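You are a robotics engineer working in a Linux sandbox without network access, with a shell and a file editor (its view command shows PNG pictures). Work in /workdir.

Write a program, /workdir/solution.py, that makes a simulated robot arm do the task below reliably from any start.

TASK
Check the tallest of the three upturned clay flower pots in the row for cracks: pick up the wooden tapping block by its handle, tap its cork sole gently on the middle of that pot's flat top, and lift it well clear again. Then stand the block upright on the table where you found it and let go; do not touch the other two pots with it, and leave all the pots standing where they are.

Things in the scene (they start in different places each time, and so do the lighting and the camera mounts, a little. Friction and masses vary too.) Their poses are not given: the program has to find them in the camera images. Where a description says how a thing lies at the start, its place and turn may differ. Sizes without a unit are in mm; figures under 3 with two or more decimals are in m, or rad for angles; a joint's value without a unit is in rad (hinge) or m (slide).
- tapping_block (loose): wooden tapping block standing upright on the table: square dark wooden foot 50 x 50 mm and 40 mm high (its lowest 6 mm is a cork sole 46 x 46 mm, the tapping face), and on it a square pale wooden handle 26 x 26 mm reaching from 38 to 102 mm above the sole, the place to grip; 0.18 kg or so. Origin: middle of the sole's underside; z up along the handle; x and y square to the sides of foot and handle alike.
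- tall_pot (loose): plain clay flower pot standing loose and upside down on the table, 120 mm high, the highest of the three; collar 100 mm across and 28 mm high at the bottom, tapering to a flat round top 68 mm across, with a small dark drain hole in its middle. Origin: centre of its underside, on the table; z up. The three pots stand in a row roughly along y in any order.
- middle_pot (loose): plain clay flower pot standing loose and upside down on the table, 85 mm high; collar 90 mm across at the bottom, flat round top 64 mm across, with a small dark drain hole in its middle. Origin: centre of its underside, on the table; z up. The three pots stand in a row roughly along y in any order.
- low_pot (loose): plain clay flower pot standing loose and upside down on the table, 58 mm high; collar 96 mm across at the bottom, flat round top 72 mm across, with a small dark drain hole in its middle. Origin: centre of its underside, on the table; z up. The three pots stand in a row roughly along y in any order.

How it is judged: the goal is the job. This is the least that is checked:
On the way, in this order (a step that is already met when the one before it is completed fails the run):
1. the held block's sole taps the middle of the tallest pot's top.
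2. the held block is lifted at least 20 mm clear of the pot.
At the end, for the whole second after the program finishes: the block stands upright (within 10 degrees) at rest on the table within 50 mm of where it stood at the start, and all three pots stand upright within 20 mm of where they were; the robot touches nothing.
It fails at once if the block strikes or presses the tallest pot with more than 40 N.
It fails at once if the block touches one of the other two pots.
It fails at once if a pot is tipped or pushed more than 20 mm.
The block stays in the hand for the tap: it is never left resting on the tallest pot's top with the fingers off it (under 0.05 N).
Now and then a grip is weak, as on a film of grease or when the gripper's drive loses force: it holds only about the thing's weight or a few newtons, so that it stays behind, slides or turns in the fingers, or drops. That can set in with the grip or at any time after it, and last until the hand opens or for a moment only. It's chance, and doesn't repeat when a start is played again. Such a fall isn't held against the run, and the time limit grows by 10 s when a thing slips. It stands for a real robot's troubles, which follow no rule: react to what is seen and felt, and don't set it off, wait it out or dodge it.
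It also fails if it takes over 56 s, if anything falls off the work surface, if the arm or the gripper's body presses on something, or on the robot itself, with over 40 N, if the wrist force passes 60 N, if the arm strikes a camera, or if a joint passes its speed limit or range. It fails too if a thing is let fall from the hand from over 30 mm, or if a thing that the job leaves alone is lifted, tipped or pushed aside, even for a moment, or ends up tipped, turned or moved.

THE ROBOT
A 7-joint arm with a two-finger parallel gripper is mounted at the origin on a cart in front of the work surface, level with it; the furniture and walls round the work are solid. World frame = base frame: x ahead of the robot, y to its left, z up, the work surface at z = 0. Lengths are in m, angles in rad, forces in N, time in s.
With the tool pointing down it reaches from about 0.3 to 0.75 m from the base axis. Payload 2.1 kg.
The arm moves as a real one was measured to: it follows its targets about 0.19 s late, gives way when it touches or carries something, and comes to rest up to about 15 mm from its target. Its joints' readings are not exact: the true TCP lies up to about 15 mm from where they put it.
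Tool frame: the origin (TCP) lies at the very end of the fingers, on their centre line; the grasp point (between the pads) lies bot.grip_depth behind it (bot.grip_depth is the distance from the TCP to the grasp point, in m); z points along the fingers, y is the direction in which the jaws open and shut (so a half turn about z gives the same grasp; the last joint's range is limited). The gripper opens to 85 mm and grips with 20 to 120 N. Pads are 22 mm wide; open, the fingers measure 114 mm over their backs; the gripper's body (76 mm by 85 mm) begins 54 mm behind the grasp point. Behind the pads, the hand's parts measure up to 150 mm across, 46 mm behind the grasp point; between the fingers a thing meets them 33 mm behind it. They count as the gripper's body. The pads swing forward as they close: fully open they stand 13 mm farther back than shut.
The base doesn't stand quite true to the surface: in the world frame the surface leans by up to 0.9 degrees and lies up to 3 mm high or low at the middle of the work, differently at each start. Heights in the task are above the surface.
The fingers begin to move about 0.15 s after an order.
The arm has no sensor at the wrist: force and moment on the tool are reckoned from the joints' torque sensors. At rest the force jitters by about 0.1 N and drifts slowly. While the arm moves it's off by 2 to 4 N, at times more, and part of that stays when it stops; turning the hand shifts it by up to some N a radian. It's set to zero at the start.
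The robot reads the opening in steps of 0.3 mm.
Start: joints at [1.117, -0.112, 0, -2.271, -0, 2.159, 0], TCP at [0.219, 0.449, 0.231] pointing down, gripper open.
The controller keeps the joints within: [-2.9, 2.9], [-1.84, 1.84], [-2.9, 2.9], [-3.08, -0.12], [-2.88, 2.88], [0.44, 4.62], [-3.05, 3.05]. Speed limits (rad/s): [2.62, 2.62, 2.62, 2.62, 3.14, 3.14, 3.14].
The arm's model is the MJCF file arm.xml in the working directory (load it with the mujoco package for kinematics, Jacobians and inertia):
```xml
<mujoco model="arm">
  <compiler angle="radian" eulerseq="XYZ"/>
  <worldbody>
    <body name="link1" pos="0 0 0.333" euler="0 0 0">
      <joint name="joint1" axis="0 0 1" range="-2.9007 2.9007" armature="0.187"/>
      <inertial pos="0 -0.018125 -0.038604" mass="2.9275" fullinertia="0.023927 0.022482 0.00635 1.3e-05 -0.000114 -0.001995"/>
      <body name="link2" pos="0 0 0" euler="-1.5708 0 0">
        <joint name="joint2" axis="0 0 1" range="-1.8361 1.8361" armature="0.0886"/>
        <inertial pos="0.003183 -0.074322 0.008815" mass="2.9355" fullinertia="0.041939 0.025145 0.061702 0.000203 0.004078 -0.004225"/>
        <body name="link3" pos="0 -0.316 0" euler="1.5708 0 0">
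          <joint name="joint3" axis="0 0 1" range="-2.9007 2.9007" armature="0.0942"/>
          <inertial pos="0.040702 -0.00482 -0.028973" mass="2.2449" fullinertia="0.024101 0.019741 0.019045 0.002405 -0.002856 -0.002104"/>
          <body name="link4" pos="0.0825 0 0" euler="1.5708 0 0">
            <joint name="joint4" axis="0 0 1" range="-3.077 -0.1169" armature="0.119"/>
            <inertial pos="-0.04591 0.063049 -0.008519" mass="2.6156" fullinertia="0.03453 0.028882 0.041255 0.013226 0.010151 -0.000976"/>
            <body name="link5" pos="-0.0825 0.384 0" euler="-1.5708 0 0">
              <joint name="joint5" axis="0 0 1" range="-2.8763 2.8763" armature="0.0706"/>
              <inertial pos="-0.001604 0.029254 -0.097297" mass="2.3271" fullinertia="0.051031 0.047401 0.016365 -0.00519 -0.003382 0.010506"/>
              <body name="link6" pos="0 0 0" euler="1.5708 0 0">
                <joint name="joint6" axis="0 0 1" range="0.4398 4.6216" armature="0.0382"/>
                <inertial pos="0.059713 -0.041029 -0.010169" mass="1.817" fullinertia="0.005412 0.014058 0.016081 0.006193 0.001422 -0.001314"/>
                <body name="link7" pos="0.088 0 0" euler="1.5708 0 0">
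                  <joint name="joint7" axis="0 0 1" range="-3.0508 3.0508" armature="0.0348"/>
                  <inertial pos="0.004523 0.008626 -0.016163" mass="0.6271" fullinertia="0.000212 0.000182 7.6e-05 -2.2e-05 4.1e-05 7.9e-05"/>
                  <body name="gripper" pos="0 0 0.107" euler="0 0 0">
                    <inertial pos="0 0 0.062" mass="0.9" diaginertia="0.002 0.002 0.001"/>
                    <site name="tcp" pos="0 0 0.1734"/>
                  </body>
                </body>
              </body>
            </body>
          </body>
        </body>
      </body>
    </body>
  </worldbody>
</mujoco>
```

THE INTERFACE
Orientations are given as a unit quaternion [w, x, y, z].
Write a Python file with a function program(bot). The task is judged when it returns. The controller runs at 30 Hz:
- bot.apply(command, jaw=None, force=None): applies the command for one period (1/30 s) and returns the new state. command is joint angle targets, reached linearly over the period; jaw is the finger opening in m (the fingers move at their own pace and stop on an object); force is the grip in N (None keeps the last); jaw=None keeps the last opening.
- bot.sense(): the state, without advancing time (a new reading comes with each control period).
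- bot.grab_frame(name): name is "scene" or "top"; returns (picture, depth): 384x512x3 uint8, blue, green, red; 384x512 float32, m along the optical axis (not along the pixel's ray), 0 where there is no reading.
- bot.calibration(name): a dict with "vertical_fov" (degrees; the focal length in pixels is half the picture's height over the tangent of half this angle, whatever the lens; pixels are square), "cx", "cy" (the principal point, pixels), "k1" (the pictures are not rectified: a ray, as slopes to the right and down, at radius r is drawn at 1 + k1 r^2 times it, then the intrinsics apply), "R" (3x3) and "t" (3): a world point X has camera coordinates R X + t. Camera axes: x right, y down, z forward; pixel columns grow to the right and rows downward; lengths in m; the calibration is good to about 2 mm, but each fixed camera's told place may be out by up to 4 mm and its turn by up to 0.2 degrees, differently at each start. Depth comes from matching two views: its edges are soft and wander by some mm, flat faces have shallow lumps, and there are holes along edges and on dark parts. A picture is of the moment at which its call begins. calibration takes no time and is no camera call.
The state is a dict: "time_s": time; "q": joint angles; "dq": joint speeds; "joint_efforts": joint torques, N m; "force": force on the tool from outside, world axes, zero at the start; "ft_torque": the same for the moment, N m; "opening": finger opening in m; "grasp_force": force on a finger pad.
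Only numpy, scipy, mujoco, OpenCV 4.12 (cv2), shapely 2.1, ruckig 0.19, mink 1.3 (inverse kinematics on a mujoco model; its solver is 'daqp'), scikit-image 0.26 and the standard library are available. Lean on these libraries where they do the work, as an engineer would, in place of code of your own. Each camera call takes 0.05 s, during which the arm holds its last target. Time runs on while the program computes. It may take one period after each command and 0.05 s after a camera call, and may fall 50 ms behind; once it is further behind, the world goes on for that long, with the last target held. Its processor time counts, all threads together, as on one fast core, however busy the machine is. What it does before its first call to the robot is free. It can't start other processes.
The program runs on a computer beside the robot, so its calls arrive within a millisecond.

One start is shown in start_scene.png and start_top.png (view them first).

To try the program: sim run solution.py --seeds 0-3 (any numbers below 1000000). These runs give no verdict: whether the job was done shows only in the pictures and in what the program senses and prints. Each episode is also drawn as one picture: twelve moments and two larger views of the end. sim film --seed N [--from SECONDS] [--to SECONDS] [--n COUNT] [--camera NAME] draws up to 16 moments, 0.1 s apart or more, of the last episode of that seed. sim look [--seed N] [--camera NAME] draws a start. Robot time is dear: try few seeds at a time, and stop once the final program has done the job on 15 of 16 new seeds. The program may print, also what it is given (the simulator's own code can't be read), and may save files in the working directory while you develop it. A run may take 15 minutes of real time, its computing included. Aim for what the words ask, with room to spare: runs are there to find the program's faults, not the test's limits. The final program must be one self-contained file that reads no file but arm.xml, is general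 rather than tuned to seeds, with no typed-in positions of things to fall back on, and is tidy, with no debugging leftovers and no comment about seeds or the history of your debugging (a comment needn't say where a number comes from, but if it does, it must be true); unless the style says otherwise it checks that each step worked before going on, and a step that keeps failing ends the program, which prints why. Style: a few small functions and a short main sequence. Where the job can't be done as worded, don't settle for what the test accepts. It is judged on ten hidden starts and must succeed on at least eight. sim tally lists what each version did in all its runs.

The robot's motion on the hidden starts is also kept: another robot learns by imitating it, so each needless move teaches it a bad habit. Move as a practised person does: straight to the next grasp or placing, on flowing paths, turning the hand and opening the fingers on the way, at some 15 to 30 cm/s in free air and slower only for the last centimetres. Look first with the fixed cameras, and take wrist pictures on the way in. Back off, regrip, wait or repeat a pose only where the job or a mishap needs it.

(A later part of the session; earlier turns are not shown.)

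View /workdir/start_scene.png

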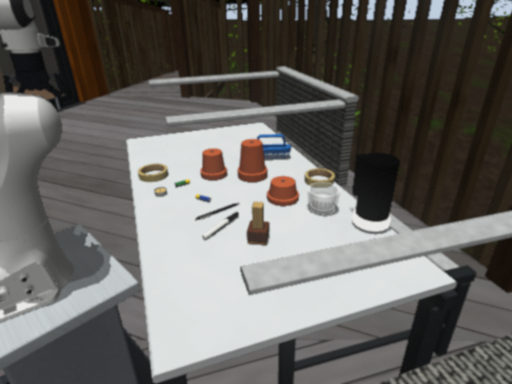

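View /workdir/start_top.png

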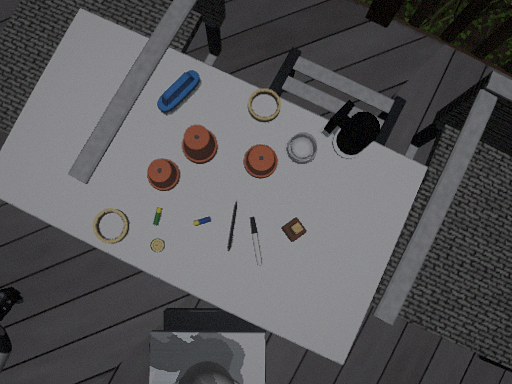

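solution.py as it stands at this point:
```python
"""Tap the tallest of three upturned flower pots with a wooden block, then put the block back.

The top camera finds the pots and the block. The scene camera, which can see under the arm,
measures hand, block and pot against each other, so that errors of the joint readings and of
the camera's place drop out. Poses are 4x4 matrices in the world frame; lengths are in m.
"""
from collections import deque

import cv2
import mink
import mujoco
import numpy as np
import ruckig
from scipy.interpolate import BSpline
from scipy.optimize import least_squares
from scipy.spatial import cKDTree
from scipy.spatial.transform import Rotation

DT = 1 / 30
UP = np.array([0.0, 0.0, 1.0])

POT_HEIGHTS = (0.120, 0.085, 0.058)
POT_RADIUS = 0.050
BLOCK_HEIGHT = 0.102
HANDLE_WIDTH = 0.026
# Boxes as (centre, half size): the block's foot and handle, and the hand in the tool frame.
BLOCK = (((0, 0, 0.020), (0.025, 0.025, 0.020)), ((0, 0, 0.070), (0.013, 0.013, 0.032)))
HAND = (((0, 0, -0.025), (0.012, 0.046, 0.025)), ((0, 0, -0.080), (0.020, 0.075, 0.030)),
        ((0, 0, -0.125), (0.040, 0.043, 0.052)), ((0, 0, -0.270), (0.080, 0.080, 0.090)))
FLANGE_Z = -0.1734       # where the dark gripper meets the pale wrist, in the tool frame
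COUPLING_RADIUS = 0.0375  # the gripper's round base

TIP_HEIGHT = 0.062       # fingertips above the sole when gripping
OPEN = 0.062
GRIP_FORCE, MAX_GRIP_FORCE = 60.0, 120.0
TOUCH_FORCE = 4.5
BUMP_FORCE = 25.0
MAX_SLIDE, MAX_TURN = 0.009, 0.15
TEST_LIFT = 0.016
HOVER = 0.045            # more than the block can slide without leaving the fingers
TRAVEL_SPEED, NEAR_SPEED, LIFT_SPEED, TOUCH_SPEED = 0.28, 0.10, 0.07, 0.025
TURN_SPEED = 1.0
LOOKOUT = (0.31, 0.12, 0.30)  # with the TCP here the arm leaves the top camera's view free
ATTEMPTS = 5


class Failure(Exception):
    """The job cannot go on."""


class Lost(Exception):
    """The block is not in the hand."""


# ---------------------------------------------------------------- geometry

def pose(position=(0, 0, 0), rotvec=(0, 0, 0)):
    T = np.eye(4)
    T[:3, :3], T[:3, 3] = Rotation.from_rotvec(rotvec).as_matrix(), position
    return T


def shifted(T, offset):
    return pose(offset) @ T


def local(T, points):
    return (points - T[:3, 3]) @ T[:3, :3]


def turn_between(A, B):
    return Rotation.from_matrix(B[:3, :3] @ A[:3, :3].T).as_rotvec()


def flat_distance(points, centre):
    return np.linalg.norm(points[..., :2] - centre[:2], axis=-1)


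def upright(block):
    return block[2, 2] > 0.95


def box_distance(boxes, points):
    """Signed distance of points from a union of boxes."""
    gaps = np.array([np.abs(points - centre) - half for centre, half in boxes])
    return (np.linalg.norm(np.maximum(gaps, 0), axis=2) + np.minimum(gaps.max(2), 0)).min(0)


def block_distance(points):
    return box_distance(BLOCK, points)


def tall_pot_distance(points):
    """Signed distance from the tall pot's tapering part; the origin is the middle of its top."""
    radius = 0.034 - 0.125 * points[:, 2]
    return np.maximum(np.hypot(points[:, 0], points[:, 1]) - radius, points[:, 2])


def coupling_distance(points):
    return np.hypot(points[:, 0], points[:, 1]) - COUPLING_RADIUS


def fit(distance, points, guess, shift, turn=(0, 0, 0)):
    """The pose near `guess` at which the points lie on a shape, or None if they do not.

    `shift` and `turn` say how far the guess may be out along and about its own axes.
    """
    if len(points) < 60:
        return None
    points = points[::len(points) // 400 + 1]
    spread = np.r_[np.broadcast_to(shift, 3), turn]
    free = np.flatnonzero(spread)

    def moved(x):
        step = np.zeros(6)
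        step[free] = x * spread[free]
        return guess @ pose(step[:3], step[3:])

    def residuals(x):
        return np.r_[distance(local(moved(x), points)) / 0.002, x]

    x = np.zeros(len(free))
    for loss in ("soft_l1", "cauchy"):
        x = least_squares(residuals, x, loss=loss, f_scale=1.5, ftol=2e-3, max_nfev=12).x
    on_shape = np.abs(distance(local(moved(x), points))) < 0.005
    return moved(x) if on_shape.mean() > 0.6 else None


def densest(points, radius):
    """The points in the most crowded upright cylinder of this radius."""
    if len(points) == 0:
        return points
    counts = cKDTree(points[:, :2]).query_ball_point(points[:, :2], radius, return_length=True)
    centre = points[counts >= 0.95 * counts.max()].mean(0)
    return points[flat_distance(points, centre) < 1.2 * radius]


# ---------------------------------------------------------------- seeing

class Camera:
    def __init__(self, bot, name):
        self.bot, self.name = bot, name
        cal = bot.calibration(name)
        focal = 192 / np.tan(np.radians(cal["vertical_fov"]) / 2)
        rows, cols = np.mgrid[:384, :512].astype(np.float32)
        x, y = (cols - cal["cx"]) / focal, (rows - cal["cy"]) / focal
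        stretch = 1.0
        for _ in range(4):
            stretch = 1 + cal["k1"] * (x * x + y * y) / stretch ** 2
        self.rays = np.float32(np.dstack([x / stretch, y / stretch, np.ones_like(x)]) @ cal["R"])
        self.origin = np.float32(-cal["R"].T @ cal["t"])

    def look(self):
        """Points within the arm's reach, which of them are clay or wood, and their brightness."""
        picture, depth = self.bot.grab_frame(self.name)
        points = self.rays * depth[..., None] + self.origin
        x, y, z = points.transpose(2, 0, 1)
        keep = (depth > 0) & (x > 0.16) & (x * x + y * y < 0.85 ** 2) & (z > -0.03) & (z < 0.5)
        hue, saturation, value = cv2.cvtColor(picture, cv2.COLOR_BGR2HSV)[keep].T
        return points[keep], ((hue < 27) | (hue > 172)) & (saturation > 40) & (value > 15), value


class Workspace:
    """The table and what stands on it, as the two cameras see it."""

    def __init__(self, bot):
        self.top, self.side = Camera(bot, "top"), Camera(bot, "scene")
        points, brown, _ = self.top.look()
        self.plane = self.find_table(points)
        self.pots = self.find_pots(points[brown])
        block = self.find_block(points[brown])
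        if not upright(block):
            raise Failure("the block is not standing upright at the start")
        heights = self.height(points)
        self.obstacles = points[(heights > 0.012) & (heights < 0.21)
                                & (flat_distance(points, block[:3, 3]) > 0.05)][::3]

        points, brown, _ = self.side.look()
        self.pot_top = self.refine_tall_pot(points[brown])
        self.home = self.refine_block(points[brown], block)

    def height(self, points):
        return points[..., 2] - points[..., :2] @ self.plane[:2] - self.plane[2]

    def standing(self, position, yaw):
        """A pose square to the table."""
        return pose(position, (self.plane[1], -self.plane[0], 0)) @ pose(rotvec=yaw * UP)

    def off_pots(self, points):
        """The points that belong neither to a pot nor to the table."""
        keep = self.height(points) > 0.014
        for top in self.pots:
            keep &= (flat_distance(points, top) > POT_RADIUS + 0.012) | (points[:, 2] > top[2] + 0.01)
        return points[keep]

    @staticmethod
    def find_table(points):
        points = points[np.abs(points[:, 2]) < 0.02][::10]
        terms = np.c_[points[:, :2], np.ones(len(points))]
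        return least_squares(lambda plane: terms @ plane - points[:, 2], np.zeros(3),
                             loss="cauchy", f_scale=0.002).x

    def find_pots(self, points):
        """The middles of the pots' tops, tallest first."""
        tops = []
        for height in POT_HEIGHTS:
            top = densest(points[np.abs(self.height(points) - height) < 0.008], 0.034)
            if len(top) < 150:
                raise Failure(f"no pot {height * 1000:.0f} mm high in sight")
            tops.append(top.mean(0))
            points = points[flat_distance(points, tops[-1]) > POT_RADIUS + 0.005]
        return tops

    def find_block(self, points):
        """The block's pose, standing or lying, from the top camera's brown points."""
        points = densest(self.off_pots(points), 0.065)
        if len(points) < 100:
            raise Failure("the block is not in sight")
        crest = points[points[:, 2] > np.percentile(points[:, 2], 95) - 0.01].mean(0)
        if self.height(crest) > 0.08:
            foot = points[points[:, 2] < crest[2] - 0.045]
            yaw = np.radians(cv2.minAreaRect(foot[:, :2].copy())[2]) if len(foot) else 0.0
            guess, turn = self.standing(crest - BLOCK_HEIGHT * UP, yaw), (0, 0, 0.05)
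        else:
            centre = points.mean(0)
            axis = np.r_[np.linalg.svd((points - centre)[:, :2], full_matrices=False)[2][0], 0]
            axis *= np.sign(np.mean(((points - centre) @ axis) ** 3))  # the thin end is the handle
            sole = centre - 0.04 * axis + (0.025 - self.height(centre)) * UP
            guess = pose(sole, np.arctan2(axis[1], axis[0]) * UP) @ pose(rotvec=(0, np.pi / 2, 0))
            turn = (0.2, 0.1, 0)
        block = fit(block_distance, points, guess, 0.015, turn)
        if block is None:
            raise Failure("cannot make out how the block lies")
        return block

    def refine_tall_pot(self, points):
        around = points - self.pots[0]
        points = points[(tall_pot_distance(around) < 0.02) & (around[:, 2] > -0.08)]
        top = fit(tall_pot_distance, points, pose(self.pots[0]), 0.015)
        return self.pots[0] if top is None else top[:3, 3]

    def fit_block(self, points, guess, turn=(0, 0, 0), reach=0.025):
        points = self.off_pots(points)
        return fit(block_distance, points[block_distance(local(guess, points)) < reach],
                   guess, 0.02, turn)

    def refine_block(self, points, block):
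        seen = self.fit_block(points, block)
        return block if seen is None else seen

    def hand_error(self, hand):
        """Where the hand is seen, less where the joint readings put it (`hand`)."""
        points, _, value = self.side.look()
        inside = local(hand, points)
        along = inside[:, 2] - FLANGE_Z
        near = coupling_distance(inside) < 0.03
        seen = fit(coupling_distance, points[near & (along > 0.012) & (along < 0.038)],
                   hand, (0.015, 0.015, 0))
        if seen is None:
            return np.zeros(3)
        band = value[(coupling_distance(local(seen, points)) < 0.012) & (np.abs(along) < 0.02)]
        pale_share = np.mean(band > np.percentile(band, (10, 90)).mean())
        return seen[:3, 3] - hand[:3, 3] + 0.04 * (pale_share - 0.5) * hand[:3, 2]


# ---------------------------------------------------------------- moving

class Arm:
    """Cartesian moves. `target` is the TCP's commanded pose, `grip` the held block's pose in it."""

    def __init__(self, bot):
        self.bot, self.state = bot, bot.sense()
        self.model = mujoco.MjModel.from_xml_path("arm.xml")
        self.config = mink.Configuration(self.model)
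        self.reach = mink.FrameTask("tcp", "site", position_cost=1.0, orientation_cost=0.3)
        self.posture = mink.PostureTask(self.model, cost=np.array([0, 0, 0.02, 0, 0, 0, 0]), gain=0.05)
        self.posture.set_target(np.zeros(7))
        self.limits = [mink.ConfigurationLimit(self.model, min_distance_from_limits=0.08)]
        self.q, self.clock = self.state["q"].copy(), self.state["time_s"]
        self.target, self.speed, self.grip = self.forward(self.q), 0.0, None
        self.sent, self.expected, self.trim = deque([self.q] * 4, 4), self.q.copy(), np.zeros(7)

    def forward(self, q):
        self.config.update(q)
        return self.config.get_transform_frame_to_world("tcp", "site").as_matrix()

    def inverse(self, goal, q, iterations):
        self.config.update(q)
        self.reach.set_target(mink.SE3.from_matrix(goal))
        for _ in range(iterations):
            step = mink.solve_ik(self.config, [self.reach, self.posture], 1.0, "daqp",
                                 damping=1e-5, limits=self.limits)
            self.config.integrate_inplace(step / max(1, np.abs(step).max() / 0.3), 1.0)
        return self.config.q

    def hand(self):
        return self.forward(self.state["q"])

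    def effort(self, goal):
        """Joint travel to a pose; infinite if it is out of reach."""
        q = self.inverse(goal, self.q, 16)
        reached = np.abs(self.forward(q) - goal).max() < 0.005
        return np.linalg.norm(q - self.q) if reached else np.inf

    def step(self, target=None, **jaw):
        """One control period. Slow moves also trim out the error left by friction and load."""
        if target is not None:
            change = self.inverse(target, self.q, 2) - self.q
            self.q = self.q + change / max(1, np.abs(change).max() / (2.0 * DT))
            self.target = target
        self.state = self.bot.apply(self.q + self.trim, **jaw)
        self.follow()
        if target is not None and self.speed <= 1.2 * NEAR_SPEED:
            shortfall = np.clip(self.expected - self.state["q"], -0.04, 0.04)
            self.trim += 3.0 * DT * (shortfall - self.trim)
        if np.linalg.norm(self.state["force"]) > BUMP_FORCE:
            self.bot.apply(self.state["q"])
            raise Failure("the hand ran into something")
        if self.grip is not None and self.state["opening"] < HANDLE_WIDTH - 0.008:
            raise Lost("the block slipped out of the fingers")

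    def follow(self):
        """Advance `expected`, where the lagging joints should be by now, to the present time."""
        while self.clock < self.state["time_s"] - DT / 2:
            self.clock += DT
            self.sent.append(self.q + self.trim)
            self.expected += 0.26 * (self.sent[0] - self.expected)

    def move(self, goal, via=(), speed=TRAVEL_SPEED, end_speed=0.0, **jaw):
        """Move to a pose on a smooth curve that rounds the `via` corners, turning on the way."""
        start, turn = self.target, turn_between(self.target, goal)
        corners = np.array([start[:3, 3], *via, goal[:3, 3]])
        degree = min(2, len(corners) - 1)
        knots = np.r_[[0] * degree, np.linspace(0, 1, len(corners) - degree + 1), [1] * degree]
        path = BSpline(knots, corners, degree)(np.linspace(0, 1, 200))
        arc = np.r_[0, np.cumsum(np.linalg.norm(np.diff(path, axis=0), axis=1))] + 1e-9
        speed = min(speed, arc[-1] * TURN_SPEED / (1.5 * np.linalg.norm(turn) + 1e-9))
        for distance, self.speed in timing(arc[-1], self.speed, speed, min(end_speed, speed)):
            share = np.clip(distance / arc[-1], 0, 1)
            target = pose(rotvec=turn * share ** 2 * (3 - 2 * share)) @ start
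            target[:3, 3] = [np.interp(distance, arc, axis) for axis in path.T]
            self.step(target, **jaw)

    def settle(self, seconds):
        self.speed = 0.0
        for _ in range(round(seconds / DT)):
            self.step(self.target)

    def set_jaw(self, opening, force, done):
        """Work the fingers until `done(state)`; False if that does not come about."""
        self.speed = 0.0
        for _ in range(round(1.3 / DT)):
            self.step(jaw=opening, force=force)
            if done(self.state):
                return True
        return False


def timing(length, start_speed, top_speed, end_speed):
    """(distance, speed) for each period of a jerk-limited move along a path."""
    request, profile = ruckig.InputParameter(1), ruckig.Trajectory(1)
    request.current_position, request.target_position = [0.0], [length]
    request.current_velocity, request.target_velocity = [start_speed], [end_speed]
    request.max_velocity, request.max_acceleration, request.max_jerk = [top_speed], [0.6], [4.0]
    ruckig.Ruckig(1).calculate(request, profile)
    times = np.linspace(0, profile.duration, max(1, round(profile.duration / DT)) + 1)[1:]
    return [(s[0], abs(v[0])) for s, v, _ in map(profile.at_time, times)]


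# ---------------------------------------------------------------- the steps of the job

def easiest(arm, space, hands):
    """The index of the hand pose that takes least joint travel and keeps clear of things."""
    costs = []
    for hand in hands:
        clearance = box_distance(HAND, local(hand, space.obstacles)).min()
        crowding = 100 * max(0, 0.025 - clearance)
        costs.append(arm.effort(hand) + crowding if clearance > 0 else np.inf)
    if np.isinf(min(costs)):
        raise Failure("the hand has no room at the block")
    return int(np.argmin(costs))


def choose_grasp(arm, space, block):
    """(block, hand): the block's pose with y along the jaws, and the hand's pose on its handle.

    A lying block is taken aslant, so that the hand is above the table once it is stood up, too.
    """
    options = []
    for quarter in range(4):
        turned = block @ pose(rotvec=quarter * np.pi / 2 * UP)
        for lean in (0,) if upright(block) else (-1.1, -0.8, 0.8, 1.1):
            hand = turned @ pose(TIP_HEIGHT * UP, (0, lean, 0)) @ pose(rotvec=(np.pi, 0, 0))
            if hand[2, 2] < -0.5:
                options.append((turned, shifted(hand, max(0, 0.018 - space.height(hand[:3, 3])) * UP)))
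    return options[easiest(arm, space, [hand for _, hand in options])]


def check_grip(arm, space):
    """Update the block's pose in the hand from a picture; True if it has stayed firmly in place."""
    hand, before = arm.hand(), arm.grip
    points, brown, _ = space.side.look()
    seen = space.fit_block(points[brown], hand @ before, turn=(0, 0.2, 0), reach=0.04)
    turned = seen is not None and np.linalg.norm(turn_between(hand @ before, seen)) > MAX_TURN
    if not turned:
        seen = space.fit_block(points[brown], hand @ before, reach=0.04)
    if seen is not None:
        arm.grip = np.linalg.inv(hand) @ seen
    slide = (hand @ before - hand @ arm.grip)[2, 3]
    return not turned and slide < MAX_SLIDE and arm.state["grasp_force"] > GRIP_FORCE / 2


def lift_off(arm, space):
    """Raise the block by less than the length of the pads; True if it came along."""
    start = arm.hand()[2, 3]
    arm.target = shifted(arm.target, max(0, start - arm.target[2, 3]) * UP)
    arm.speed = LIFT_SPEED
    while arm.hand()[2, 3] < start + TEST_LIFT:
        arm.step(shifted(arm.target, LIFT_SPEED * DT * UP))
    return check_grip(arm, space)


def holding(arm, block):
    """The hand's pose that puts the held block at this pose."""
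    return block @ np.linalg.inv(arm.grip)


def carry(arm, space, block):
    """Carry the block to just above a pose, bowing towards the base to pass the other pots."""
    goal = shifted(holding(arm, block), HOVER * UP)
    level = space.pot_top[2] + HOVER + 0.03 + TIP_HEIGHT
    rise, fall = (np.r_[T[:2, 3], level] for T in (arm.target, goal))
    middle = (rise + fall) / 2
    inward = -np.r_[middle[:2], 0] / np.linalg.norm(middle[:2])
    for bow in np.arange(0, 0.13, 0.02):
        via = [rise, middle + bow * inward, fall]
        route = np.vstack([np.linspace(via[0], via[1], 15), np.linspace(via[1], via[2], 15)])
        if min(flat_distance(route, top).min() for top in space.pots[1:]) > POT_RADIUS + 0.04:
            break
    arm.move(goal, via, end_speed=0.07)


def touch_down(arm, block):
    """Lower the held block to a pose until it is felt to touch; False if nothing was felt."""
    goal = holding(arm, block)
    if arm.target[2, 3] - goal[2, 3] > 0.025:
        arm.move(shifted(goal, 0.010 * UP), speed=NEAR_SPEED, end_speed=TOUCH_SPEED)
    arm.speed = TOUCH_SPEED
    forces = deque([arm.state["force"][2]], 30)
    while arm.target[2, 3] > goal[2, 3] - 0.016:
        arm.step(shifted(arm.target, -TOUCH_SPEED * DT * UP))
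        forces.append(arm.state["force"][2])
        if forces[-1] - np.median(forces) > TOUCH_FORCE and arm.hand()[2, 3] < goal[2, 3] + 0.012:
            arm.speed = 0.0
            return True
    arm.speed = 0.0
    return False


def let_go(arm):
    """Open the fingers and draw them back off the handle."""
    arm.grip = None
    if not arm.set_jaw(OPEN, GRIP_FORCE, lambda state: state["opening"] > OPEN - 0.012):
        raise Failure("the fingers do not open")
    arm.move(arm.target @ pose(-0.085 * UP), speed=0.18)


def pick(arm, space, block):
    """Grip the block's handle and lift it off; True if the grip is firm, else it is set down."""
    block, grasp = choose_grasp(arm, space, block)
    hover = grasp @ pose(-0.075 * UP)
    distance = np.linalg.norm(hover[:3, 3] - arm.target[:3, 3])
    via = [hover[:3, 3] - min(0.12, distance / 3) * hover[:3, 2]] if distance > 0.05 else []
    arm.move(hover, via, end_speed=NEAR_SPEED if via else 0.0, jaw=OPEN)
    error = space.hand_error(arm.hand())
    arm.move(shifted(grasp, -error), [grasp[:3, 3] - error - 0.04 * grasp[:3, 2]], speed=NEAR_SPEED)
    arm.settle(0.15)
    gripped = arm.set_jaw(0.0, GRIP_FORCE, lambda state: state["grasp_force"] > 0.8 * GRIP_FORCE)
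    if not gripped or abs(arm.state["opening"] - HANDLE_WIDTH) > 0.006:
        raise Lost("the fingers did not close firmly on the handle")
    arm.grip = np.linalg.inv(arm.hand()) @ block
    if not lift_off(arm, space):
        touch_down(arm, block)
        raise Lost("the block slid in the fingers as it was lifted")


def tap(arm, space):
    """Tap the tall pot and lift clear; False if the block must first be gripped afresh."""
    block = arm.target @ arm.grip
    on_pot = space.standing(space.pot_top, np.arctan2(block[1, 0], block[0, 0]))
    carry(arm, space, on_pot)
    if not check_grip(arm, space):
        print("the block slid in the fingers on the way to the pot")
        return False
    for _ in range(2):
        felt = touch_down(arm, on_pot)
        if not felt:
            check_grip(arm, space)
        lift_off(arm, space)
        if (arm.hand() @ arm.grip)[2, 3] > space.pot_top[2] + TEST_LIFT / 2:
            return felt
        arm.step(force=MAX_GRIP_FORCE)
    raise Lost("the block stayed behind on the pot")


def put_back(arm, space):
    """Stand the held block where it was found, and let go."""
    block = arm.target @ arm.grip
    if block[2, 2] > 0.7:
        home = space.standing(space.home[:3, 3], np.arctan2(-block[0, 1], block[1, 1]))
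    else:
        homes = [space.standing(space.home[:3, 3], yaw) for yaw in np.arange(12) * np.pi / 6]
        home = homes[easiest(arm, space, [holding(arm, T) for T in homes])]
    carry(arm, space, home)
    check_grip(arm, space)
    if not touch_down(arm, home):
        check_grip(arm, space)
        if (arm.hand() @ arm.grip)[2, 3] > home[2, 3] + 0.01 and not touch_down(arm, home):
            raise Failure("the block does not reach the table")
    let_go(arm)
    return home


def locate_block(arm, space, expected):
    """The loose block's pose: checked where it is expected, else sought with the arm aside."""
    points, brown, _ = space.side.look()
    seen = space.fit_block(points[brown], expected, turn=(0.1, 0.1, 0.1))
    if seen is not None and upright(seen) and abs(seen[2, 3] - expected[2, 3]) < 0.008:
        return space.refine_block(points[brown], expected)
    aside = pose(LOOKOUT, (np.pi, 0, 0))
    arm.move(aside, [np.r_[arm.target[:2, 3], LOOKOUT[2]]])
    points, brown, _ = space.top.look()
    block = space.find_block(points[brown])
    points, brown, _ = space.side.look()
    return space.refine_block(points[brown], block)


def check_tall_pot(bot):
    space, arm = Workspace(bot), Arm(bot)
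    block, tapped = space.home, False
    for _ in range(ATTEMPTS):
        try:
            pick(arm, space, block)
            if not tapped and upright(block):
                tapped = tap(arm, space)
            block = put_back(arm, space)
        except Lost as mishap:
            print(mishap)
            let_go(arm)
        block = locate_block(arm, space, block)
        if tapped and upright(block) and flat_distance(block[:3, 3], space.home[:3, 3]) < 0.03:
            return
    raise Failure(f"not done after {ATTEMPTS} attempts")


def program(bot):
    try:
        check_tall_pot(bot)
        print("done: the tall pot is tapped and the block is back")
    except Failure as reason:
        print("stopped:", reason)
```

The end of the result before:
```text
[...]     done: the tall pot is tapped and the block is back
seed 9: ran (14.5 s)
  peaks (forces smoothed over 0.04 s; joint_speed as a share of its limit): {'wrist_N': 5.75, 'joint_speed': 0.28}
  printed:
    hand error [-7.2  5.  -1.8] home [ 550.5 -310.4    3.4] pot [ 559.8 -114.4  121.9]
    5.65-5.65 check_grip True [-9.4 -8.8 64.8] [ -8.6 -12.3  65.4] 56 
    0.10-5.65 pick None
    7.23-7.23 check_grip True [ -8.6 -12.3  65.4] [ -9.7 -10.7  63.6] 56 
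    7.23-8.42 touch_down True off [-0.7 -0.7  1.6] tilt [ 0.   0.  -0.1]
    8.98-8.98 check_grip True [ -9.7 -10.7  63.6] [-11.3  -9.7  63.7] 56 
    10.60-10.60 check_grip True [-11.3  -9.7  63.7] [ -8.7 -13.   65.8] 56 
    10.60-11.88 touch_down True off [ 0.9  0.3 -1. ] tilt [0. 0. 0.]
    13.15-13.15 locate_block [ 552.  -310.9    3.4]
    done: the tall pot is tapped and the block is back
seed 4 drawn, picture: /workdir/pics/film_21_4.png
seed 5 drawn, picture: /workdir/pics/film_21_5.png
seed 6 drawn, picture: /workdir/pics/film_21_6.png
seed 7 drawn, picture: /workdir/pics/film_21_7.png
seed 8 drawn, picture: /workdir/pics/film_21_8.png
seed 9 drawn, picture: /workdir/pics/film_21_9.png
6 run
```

```bash
cd /workdir; cat > t4.py <<'E'
from solution import *
import pickle,glob,sys
np.set_printoptions(precision=1,suppress=True,linewidth=200)
rows=[]
for f in sorted(glob.glob('logs/r*'))[-6:]:
    L=pickle.load(open(f,'rb'));c=L['cal']['scene'];F=[x for x in L['f'] if x[0]=='scene']
    class B:
        k=0
        def calibration(s,n):return L['cal'][n]
        def grab_frame(s,n):return [x[2] for x in L['f'] if x[0]==n][s.k]
        def sense(s):return F[0][1]
    b=B();W=Workspace(b);A=Arm(b);r=[];print(W.home[:3,3]*1e3)
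    for k in range(2,6):
        b.k=k;h=A.forward(F[k][1]['q']);P,br,_=W.side.look();G=h@pose((-.007,-.006,.062),(np.pi,0,0))
        s=W.fit_block(P[br],G,turn=(0,.2,0),reach=.04);s0=W.fit_block(P[br],G,reach=.04)
        Q=W.off_pots(P[br]);Q=Q[block_distance(local(G,Q))<.04]
        sc=lambda T:np.log1p((block_distance(local(T,Q))/.003)**2).mean()
        print('  ',np.degrees(turn_between(G,s)@G[:3,1]).round(1),local(h,s0[:3,3])*1e3,len(Q),'%.2f %.2f'%(sc(s),sc(s0)))
        def px(X):
            p=X@c['R'].T+c['t'];r=p[...,:2]/p[...,2:];return r*(1+c['k1']*(r*r).sum(-1,keepdims=True))*359.6+[c['cx'],c['cy']]
        u,v=np.int32(px(h[:3,3]));im=cv2.resize(F[k][2][0][v-25:v+35,u-25:u+25],None,fx=4,fy=4,interpolation=0);im2=im.copy()
        for p,d in zip(px(Q),block_distance(local(s0,Q))):cv2.circle(im2,tuple(np.int32((p-[u-25.5,v-25.5])*4).tolist()),1,(0,255,0) if abs(d)<.004 else (0,0,255) if d>0 else (255,0,0),-1)
        r+=[im,im2]
    rows.append(np.hstack(r))
cv2.imwrite('pics/b.png',np.vstack(rows))
E
python3 t4.py
```

View /workdir/pics/b.png

```text
[ 459.2 -259.8   -4.4]
   0.3 [-4.7 -7.7 60.4] 579 0.69 0.69
   -0.2 [-3.7 -7.1 62.2] 453 0.45 0.45
   -1.9 [-4.9 -6.7 61.8] 399 0.49 0.50
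   -2.8 [-4.2 -6.7 61.8] 579 0.80 0.82
[ 507.1 -278.3    4.2]
   4.2 [-10.5  -6.9  62.2] 561 0.49 0.55
   4.2 [-12.5  -5.9  64.5] 300 0.63 0.67
   1.6 [-10.9  -5.5  63. ] 296 0.51 0.52
   2.2 [-8.6 -6.4 63.6] 579 0.52 0.55
[ 434.1 -368.2   -4. ]
   0.3 [-8.9 -2.2 61.9] 272 0.33 0.33
   1.1 [-7.7 -6.9 62. ] 290 0.43 0.43
   -1.0 [-8.1 -4.2 63.7] 330 0.51 0.51
   -1.4 [-8.1 -6.6 63.5] 601 0.37 0.37
[ 511.4 -216.8    2.5]
   -1.7 [-7.6 -6.8 55.7] 365 0.63 0.64
   -9.7 [-2.3 -5.8 55.9] 264 0.75 0.78
   3.5 [-5.8 -8.2 57.1] 431 0.52 0.55
   5.9 [ -6.6  -6.  121.3] 456 0.55 0.58
[ 437.7 -244.5   -0.3]
   -0.7 [-2.9 -8.1 56. ] 584 0.66 0.66
   0.6 [-6.3 -6.7 57.5] 395 0.50 0.50
   0.9 [-6.1 -5.7 58.8] 367 0.54 0.54
   2.1 [-4.  -8.3 57. ] 659 0.74 0.76
[ 550.5 -310.4    3.4]
   -0.6 [ -8.5 -12.1  65.4] 656 0.39 0.39
   0.7 [ -9.5 -10.6  63.1] 577 0.41 0.41
   1.8 [-11.2  -9.5  63.7] 528 0.49 0.51
   -1.3 [ -8.6 -12.9  65.9] 710 0.58 0.58
```

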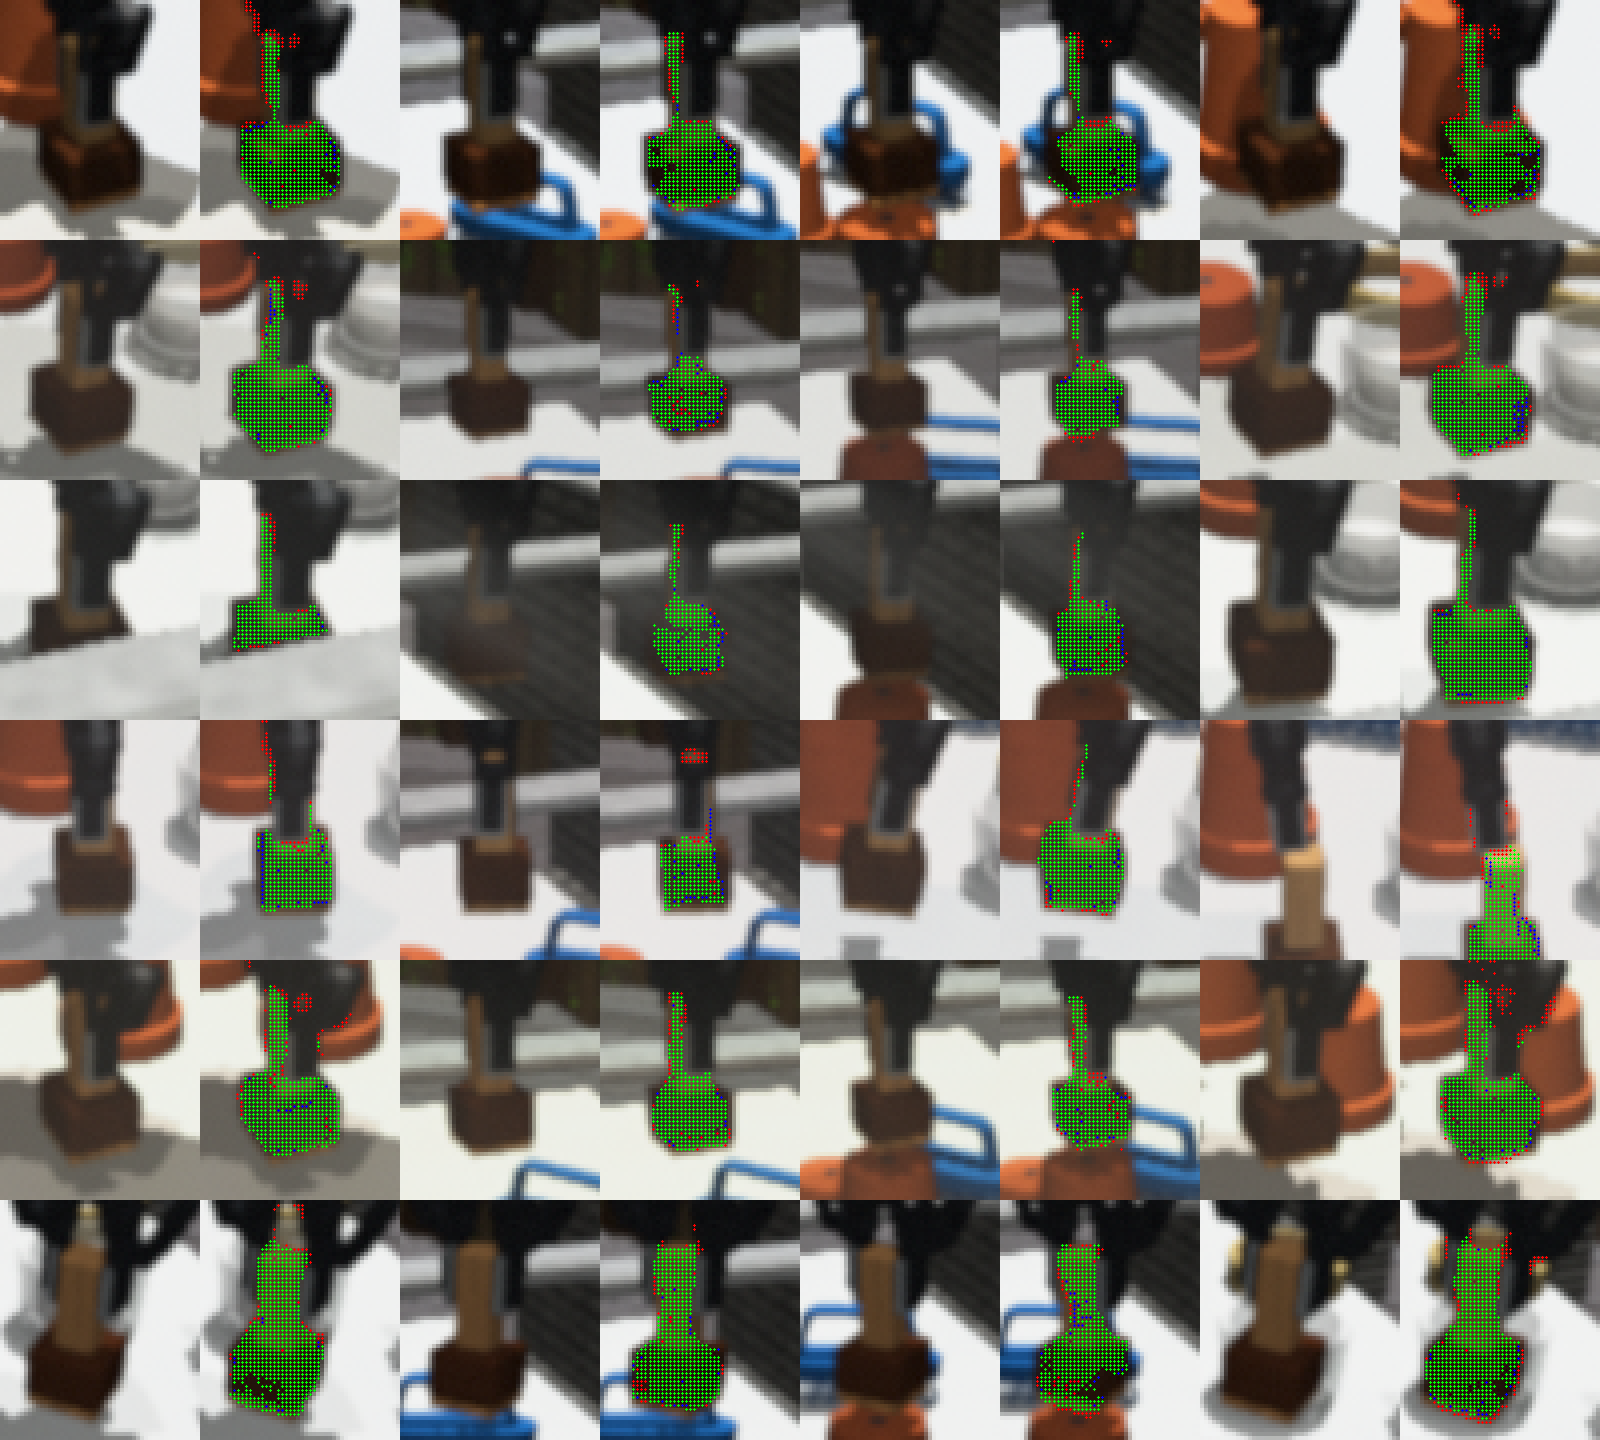

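```bash
cd /workdir; python3 - <<'E'
s=open('solution.py').read()
def R(a,b):
    global s
    assert s.count(a)==1,a
    s=s.replace(a,b)
R('''        hue, saturation, value = cv2.cvtColor(picture, cv2.COLOR_BGR2HSV)[keep].T
        return points[keep], ((hue < 27) | (hue > 172)) & (saturation > 40) & (value > 15), value
''','''        blue, green, red = np.float32(picture[keep]).T
        return points[keep], (red - green > np.maximum(4, 0.08 * red)) & (red > blue + 4), green
''')
R('''    def fit_block(self, points, guess, turn=(0, 0, 0), reach=0.025):
        points = self.off_pots(points)
        return fit(block_distance, points[block_distance(local(guess, points)) < reach],
                   guess, 0.02, turn)

    def refine_block(self, points, block):
        seen = self.fit_block(points, block)
        return block if seen is None else seen
''','''    def around_block(self, points, block):
        points = self.off_pots(points)
        return points[block_distance(local(block, points)) < 0.04]

    def refine_block(self, points, block):
        seen = fit(block_distance, self.around_block(points, block), block, 0.02)
        return block if seen is None else seen

    def held_block(self, expected):
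        """The held block's pose. It counts as turned only if that fits the picture much better."""
        points, brown, _ = self.side.look()
        points = self.around_block(points[brown], expected)
        straight = fit(block_distance, points, expected, 0.02)
        turned = fit(block_distance, points, expected, 0.02, (0, 0.3, 0))
        if turned is not None and np.linalg.norm(turn_between(expected, turned)) > MAX_TURN:
            if straight is None or misfit(points, turned) < 0.8 * misfit(points, straight):
                return turned
        return expected if straight is None else straight
''')
R('''def tall_pot_distance''','''def misfit(points, block):
    return np.log1p((block_distance(local(block, points)) / 0.003) ** 2).mean()


def tall_pot_distance''')
a=s.index("    hand, before = arm.hand(), arm.grip");b=s.index("def lift_off")
s=s[:a]+'''    hand = arm.hand()
    expected = hand @ arm.grip
    seen = space.held_block(expected)
    arm.grip = np.linalg.inv(hand) @ seen
    return (expected[2, 3] - seen[2, 3] < MAX_SLIDE
            and np.linalg.norm(turn_between(expected, seen)) < MAX_TURN
            and arm.state["grasp_force"] > GRIP_FORCE / 2)


'''+s[b:]
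R('''    seen = space.fit_block(points[brown], expected, turn=(0.1, 0.1, 0.1))
    if seen is not None and upright(seen) and abs(seen[2, 3] - expected[2, 3]) < 0.008:
        return space.refine_block(points[brown], expected)
''','''    points = space.around_block(points[brown], expected)
    seen = fit(block_distance, points, expected, 0.02, (0.1, 0.1, 0.2))
    if seen is not None and upright(seen) and abs(seen[2, 3] - expected[2, 3]) < 0.01:
        return space.refine_block(points, space.standing(seen[:3, 3], heading(seen)))
''')
R('''def upright(block)''','''def heading(block):
    """The turn about the vertical, read from the y axis, which stays level between the jaws."""
    return np.arctan2(-block[0, 1], block[1, 1])


def upright(block)''')
R('''    block = arm.target @ arm.grip
    on_pot = space.standing(space.pot_top, np.arctan2(block[1, 0], block[0, 0]))
''','''    on_pot = space.standing(space.pot_top, heading(arm.target @ arm.grip))
''')
R("np.arctan2(-block[0, 1], block[1, 1]))\n    else","heading(block))\n    else")
R('''            self.step(target, **jaw)
''','''            self.step(target, **jaw)
        if np.abs(self.forward(self.q) - goal).max() > 0.01:
            raise Failure("the arm cannot reach the pose it needs")
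''')
R('"""Grip the block\'s handle and lift it off; True if the grip is firm, else it is set down."""','"""Grip the block\'s handle and lift it off."""')
open('solution.py','w').write(s)
E
cat > inj.txt <<'E'
_apply=Spy.apply
def ap(s,q,**k):
    st=s.b.sense();t=st['time_s']
    if not hasattr(s,'t0') and st['grasp_force']>45: s.t0=t
    if hasattr(s,'t0') and not hasattr(s,'over'):
        d=t-s.t0-DELAY
        if k.get('jaw') and d>0: s.over=1
        elif 0<=d<DUR:
            r=dict(_apply(s,q,jaw=JAW))
            if JAW<.03: r['grasp_force']=58.
            return r
        elif d>=DUR: s.over=1;k['jaw']=0.
    return _apply(s,q,**k)
Spy.apply=ap
E
mk(){ cat solution.py wrap.txt inj.txt > $1; echo "DELAY,DUR,JAW=$2" >> $1; }
mk injA.py 0,5,.028; mk injB.py 1.35,.3,.04
sim run injA.py --seeds 10; sim run injB.py --seeds 11-13
```

```text
seed 10: ran (20.05 s)
  peaks (forces smoothed over 0.04 s; joint_speed as a share of its limit): {'wrist_N': 5.77, 'joint_speed': 0.29}
  printed:
    hand error [-1.1  7.5  4.9] home [ 467.6 -283.2    2.3] pot [ 576.2 -145.8  123.3]
    5.58-5.58 check_grip False [-8.  -3.7 55.3] [-13.8  -3.7  71.1] 58 
    5.58-7.13 touch_down False off [ -6.8   7.6 -11. ] tilt [-0.3 -0.1  0.1]
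    the block slid in the fingers as it was lifted
    8.40-8.40 locate_block [ 468.2 -282.5    2.6]
    hand error [-2.5  7.3  6. ] home [ 467.6 -283.2    2.3] pot [ 576.2 -145.8  123.3]
    11.13-11.13 check_grip True [-6.  -1.4 54.4] [-9.7 -3.6 52.9] 58 
    8.40-11.13 pick None
    12.75-12.75 check_grip True [-9.7 -3.6 52.9] [-10.4  -3.7  54.8] 58 
    12.75-14.00 touch_down True off [-0.6 -3.4 -1.1] tilt [ 0.2 -0.1  0.3]
    14.57-14.57 check_grip True [-10.4  -3.7  54.8] [-12.   -2.2  53.9] 58 
    16.18-16.18 check_grip True [-12.   -2.2  53.9] [-10.5  -3.7  55. ] 58 
    16.18-17.43 touch_down True off [ 0.9 -0.3 -0.8] tilt [0.  0.1 0.1]
    18.70-18.70 locate_block [ 470.6 -285.7    2.9]
    done: the tall pot is tapped and the block is back
seed 10 drawn, picture: /workdir/pics/film_22_10.png
1 run
seed 11: stopped at 14.28 s: the arm or the gripper's body pressed on something with over 40 N (14.28 s)
  peaks (forces smoothed over 0.04 s; joint_speed as a share of its limit): {'wrist_N': 8.87, 'joint_speed': 0.78}
  printed:
    hand error [-4.6  4.1  5.9] home [ 395.  -304.5   -4.4] pot [618.8 -12.1 114.8]
    6.05-6.05 check_grip True [-7.7  4.6 55.5] [-7.8  3.2 54.9] 59 
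    0.10-6.05 pick None
    the block slipped out of the fingers
    8.90-11.12 locate_block [ 385.1 -204.2   18.9]
seed 12: ran (36.75 s)
  peaks (forces smoothed over 0.04 s; joint_speed as a share of its limit): {'wrist_N': 5.4, 'joint_speed': 0.4}
  printed:
    hand error [-2.8  4.8 -3.2] home [ 465.5 -286.    -1.6] pot [606.9 -74.2 119.2]
    5.52-5.52 check_grip True [-5.6 -6.9 65.4] [ -4.2 -10.2  63.9] 58 
    0.10-5.52 pick None
    the block slipped out of the fingers
    8.33-10.35 locate_block [ 478.4 -175.    23.4]
    hand error [-5.   2.  -1.3] home [ 465.5 -286.    -1.6] pot [606.9 -74.2 119.2]
    16.07-16.07 check_grip True [-51.9  -6.1  22.3] [-52.4  -5.8  22.3] 61 
    10.35-16.07 pick None
    19.95-19.95 check_grip True [-52.4  -5.8  22.3] [-60.3  -5.6  21.4] 61 
    19.95-21.20 touch_down True off [ 2.6 -1.   2.2] tilt [ 0.2  0.5 -0. ]
    22.47-22.47 locate_block [ 468.7 -287.    -0.1]
    hand error [-2.5  5.6 -6.8] home [ 465.5 -286.    -1.6] pot [606.9 -74.2 119.2]
    27.47-27.47 check_grip True [ 5.9 -4.9 67. ] [ 6.9 -5.7 66.5] 58 
    22.47-27.47 pick None
    29.25-29.25 check_grip True [ 6.9 -5.7 66.5] [ 5.4 -4.7 69.2] 58 
    29.25-30.57 touch_down True off [ 0.4 -3.2 -0.9] tilt [ 0.2 -0.   0.1]
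    31.13-31.13 check_grip True [ 5.4 -4.7 69.2] [ 5.9 -4.9 67.7] 58 
    32.92-32.92 check_grip True [ 5.9 -4.9 67.7] [ 7.  -4.1 67.2] 58 
    32.92-34.13 touch_down True off [-0.  -1.8  1.1] tilt [ 0.3 -0.2 -0.1]
    35.40-35.40 locate_block [ 464.3 -289.5   -1. ]
    done: the tall pot is tapped and the block is back
seed 13: ran (11.45 s)
  peaks (forces smoothed over 0.04 s; joint_speed as a share of its limit): {'wrist_N': 4.7, 'joint_speed': 0.32}
  printed:
    hand error [-6.8  4.5 -1.1] home [ 411.3 -216.1    0.8] pot [595.3 -75.1 121. ]
    5.25-5.25 check_grip True [-8.6 -7.4 62.9] [-7.8 -9.7 61.4] 58 
    0.10-5.25 pick None
    the block slipped out of the fingers
    8.10-10.05 locate_block [ 509.9 -163.9   25.1]
    stopped: the hand has no room at the block
seed 11 drawn, picture: /workdir/pics/film_25_11.png
seed 12 drawn, picture: /workdir/pics/film_25_12.png
seed 13 drawn, picture: /workdir/pics/film_25_13.png
3 run
```

View /workdir/pics/film_25_11.png

View /workdir/pics/film_25_12.png

View /workdir/pics/film_25_13.png

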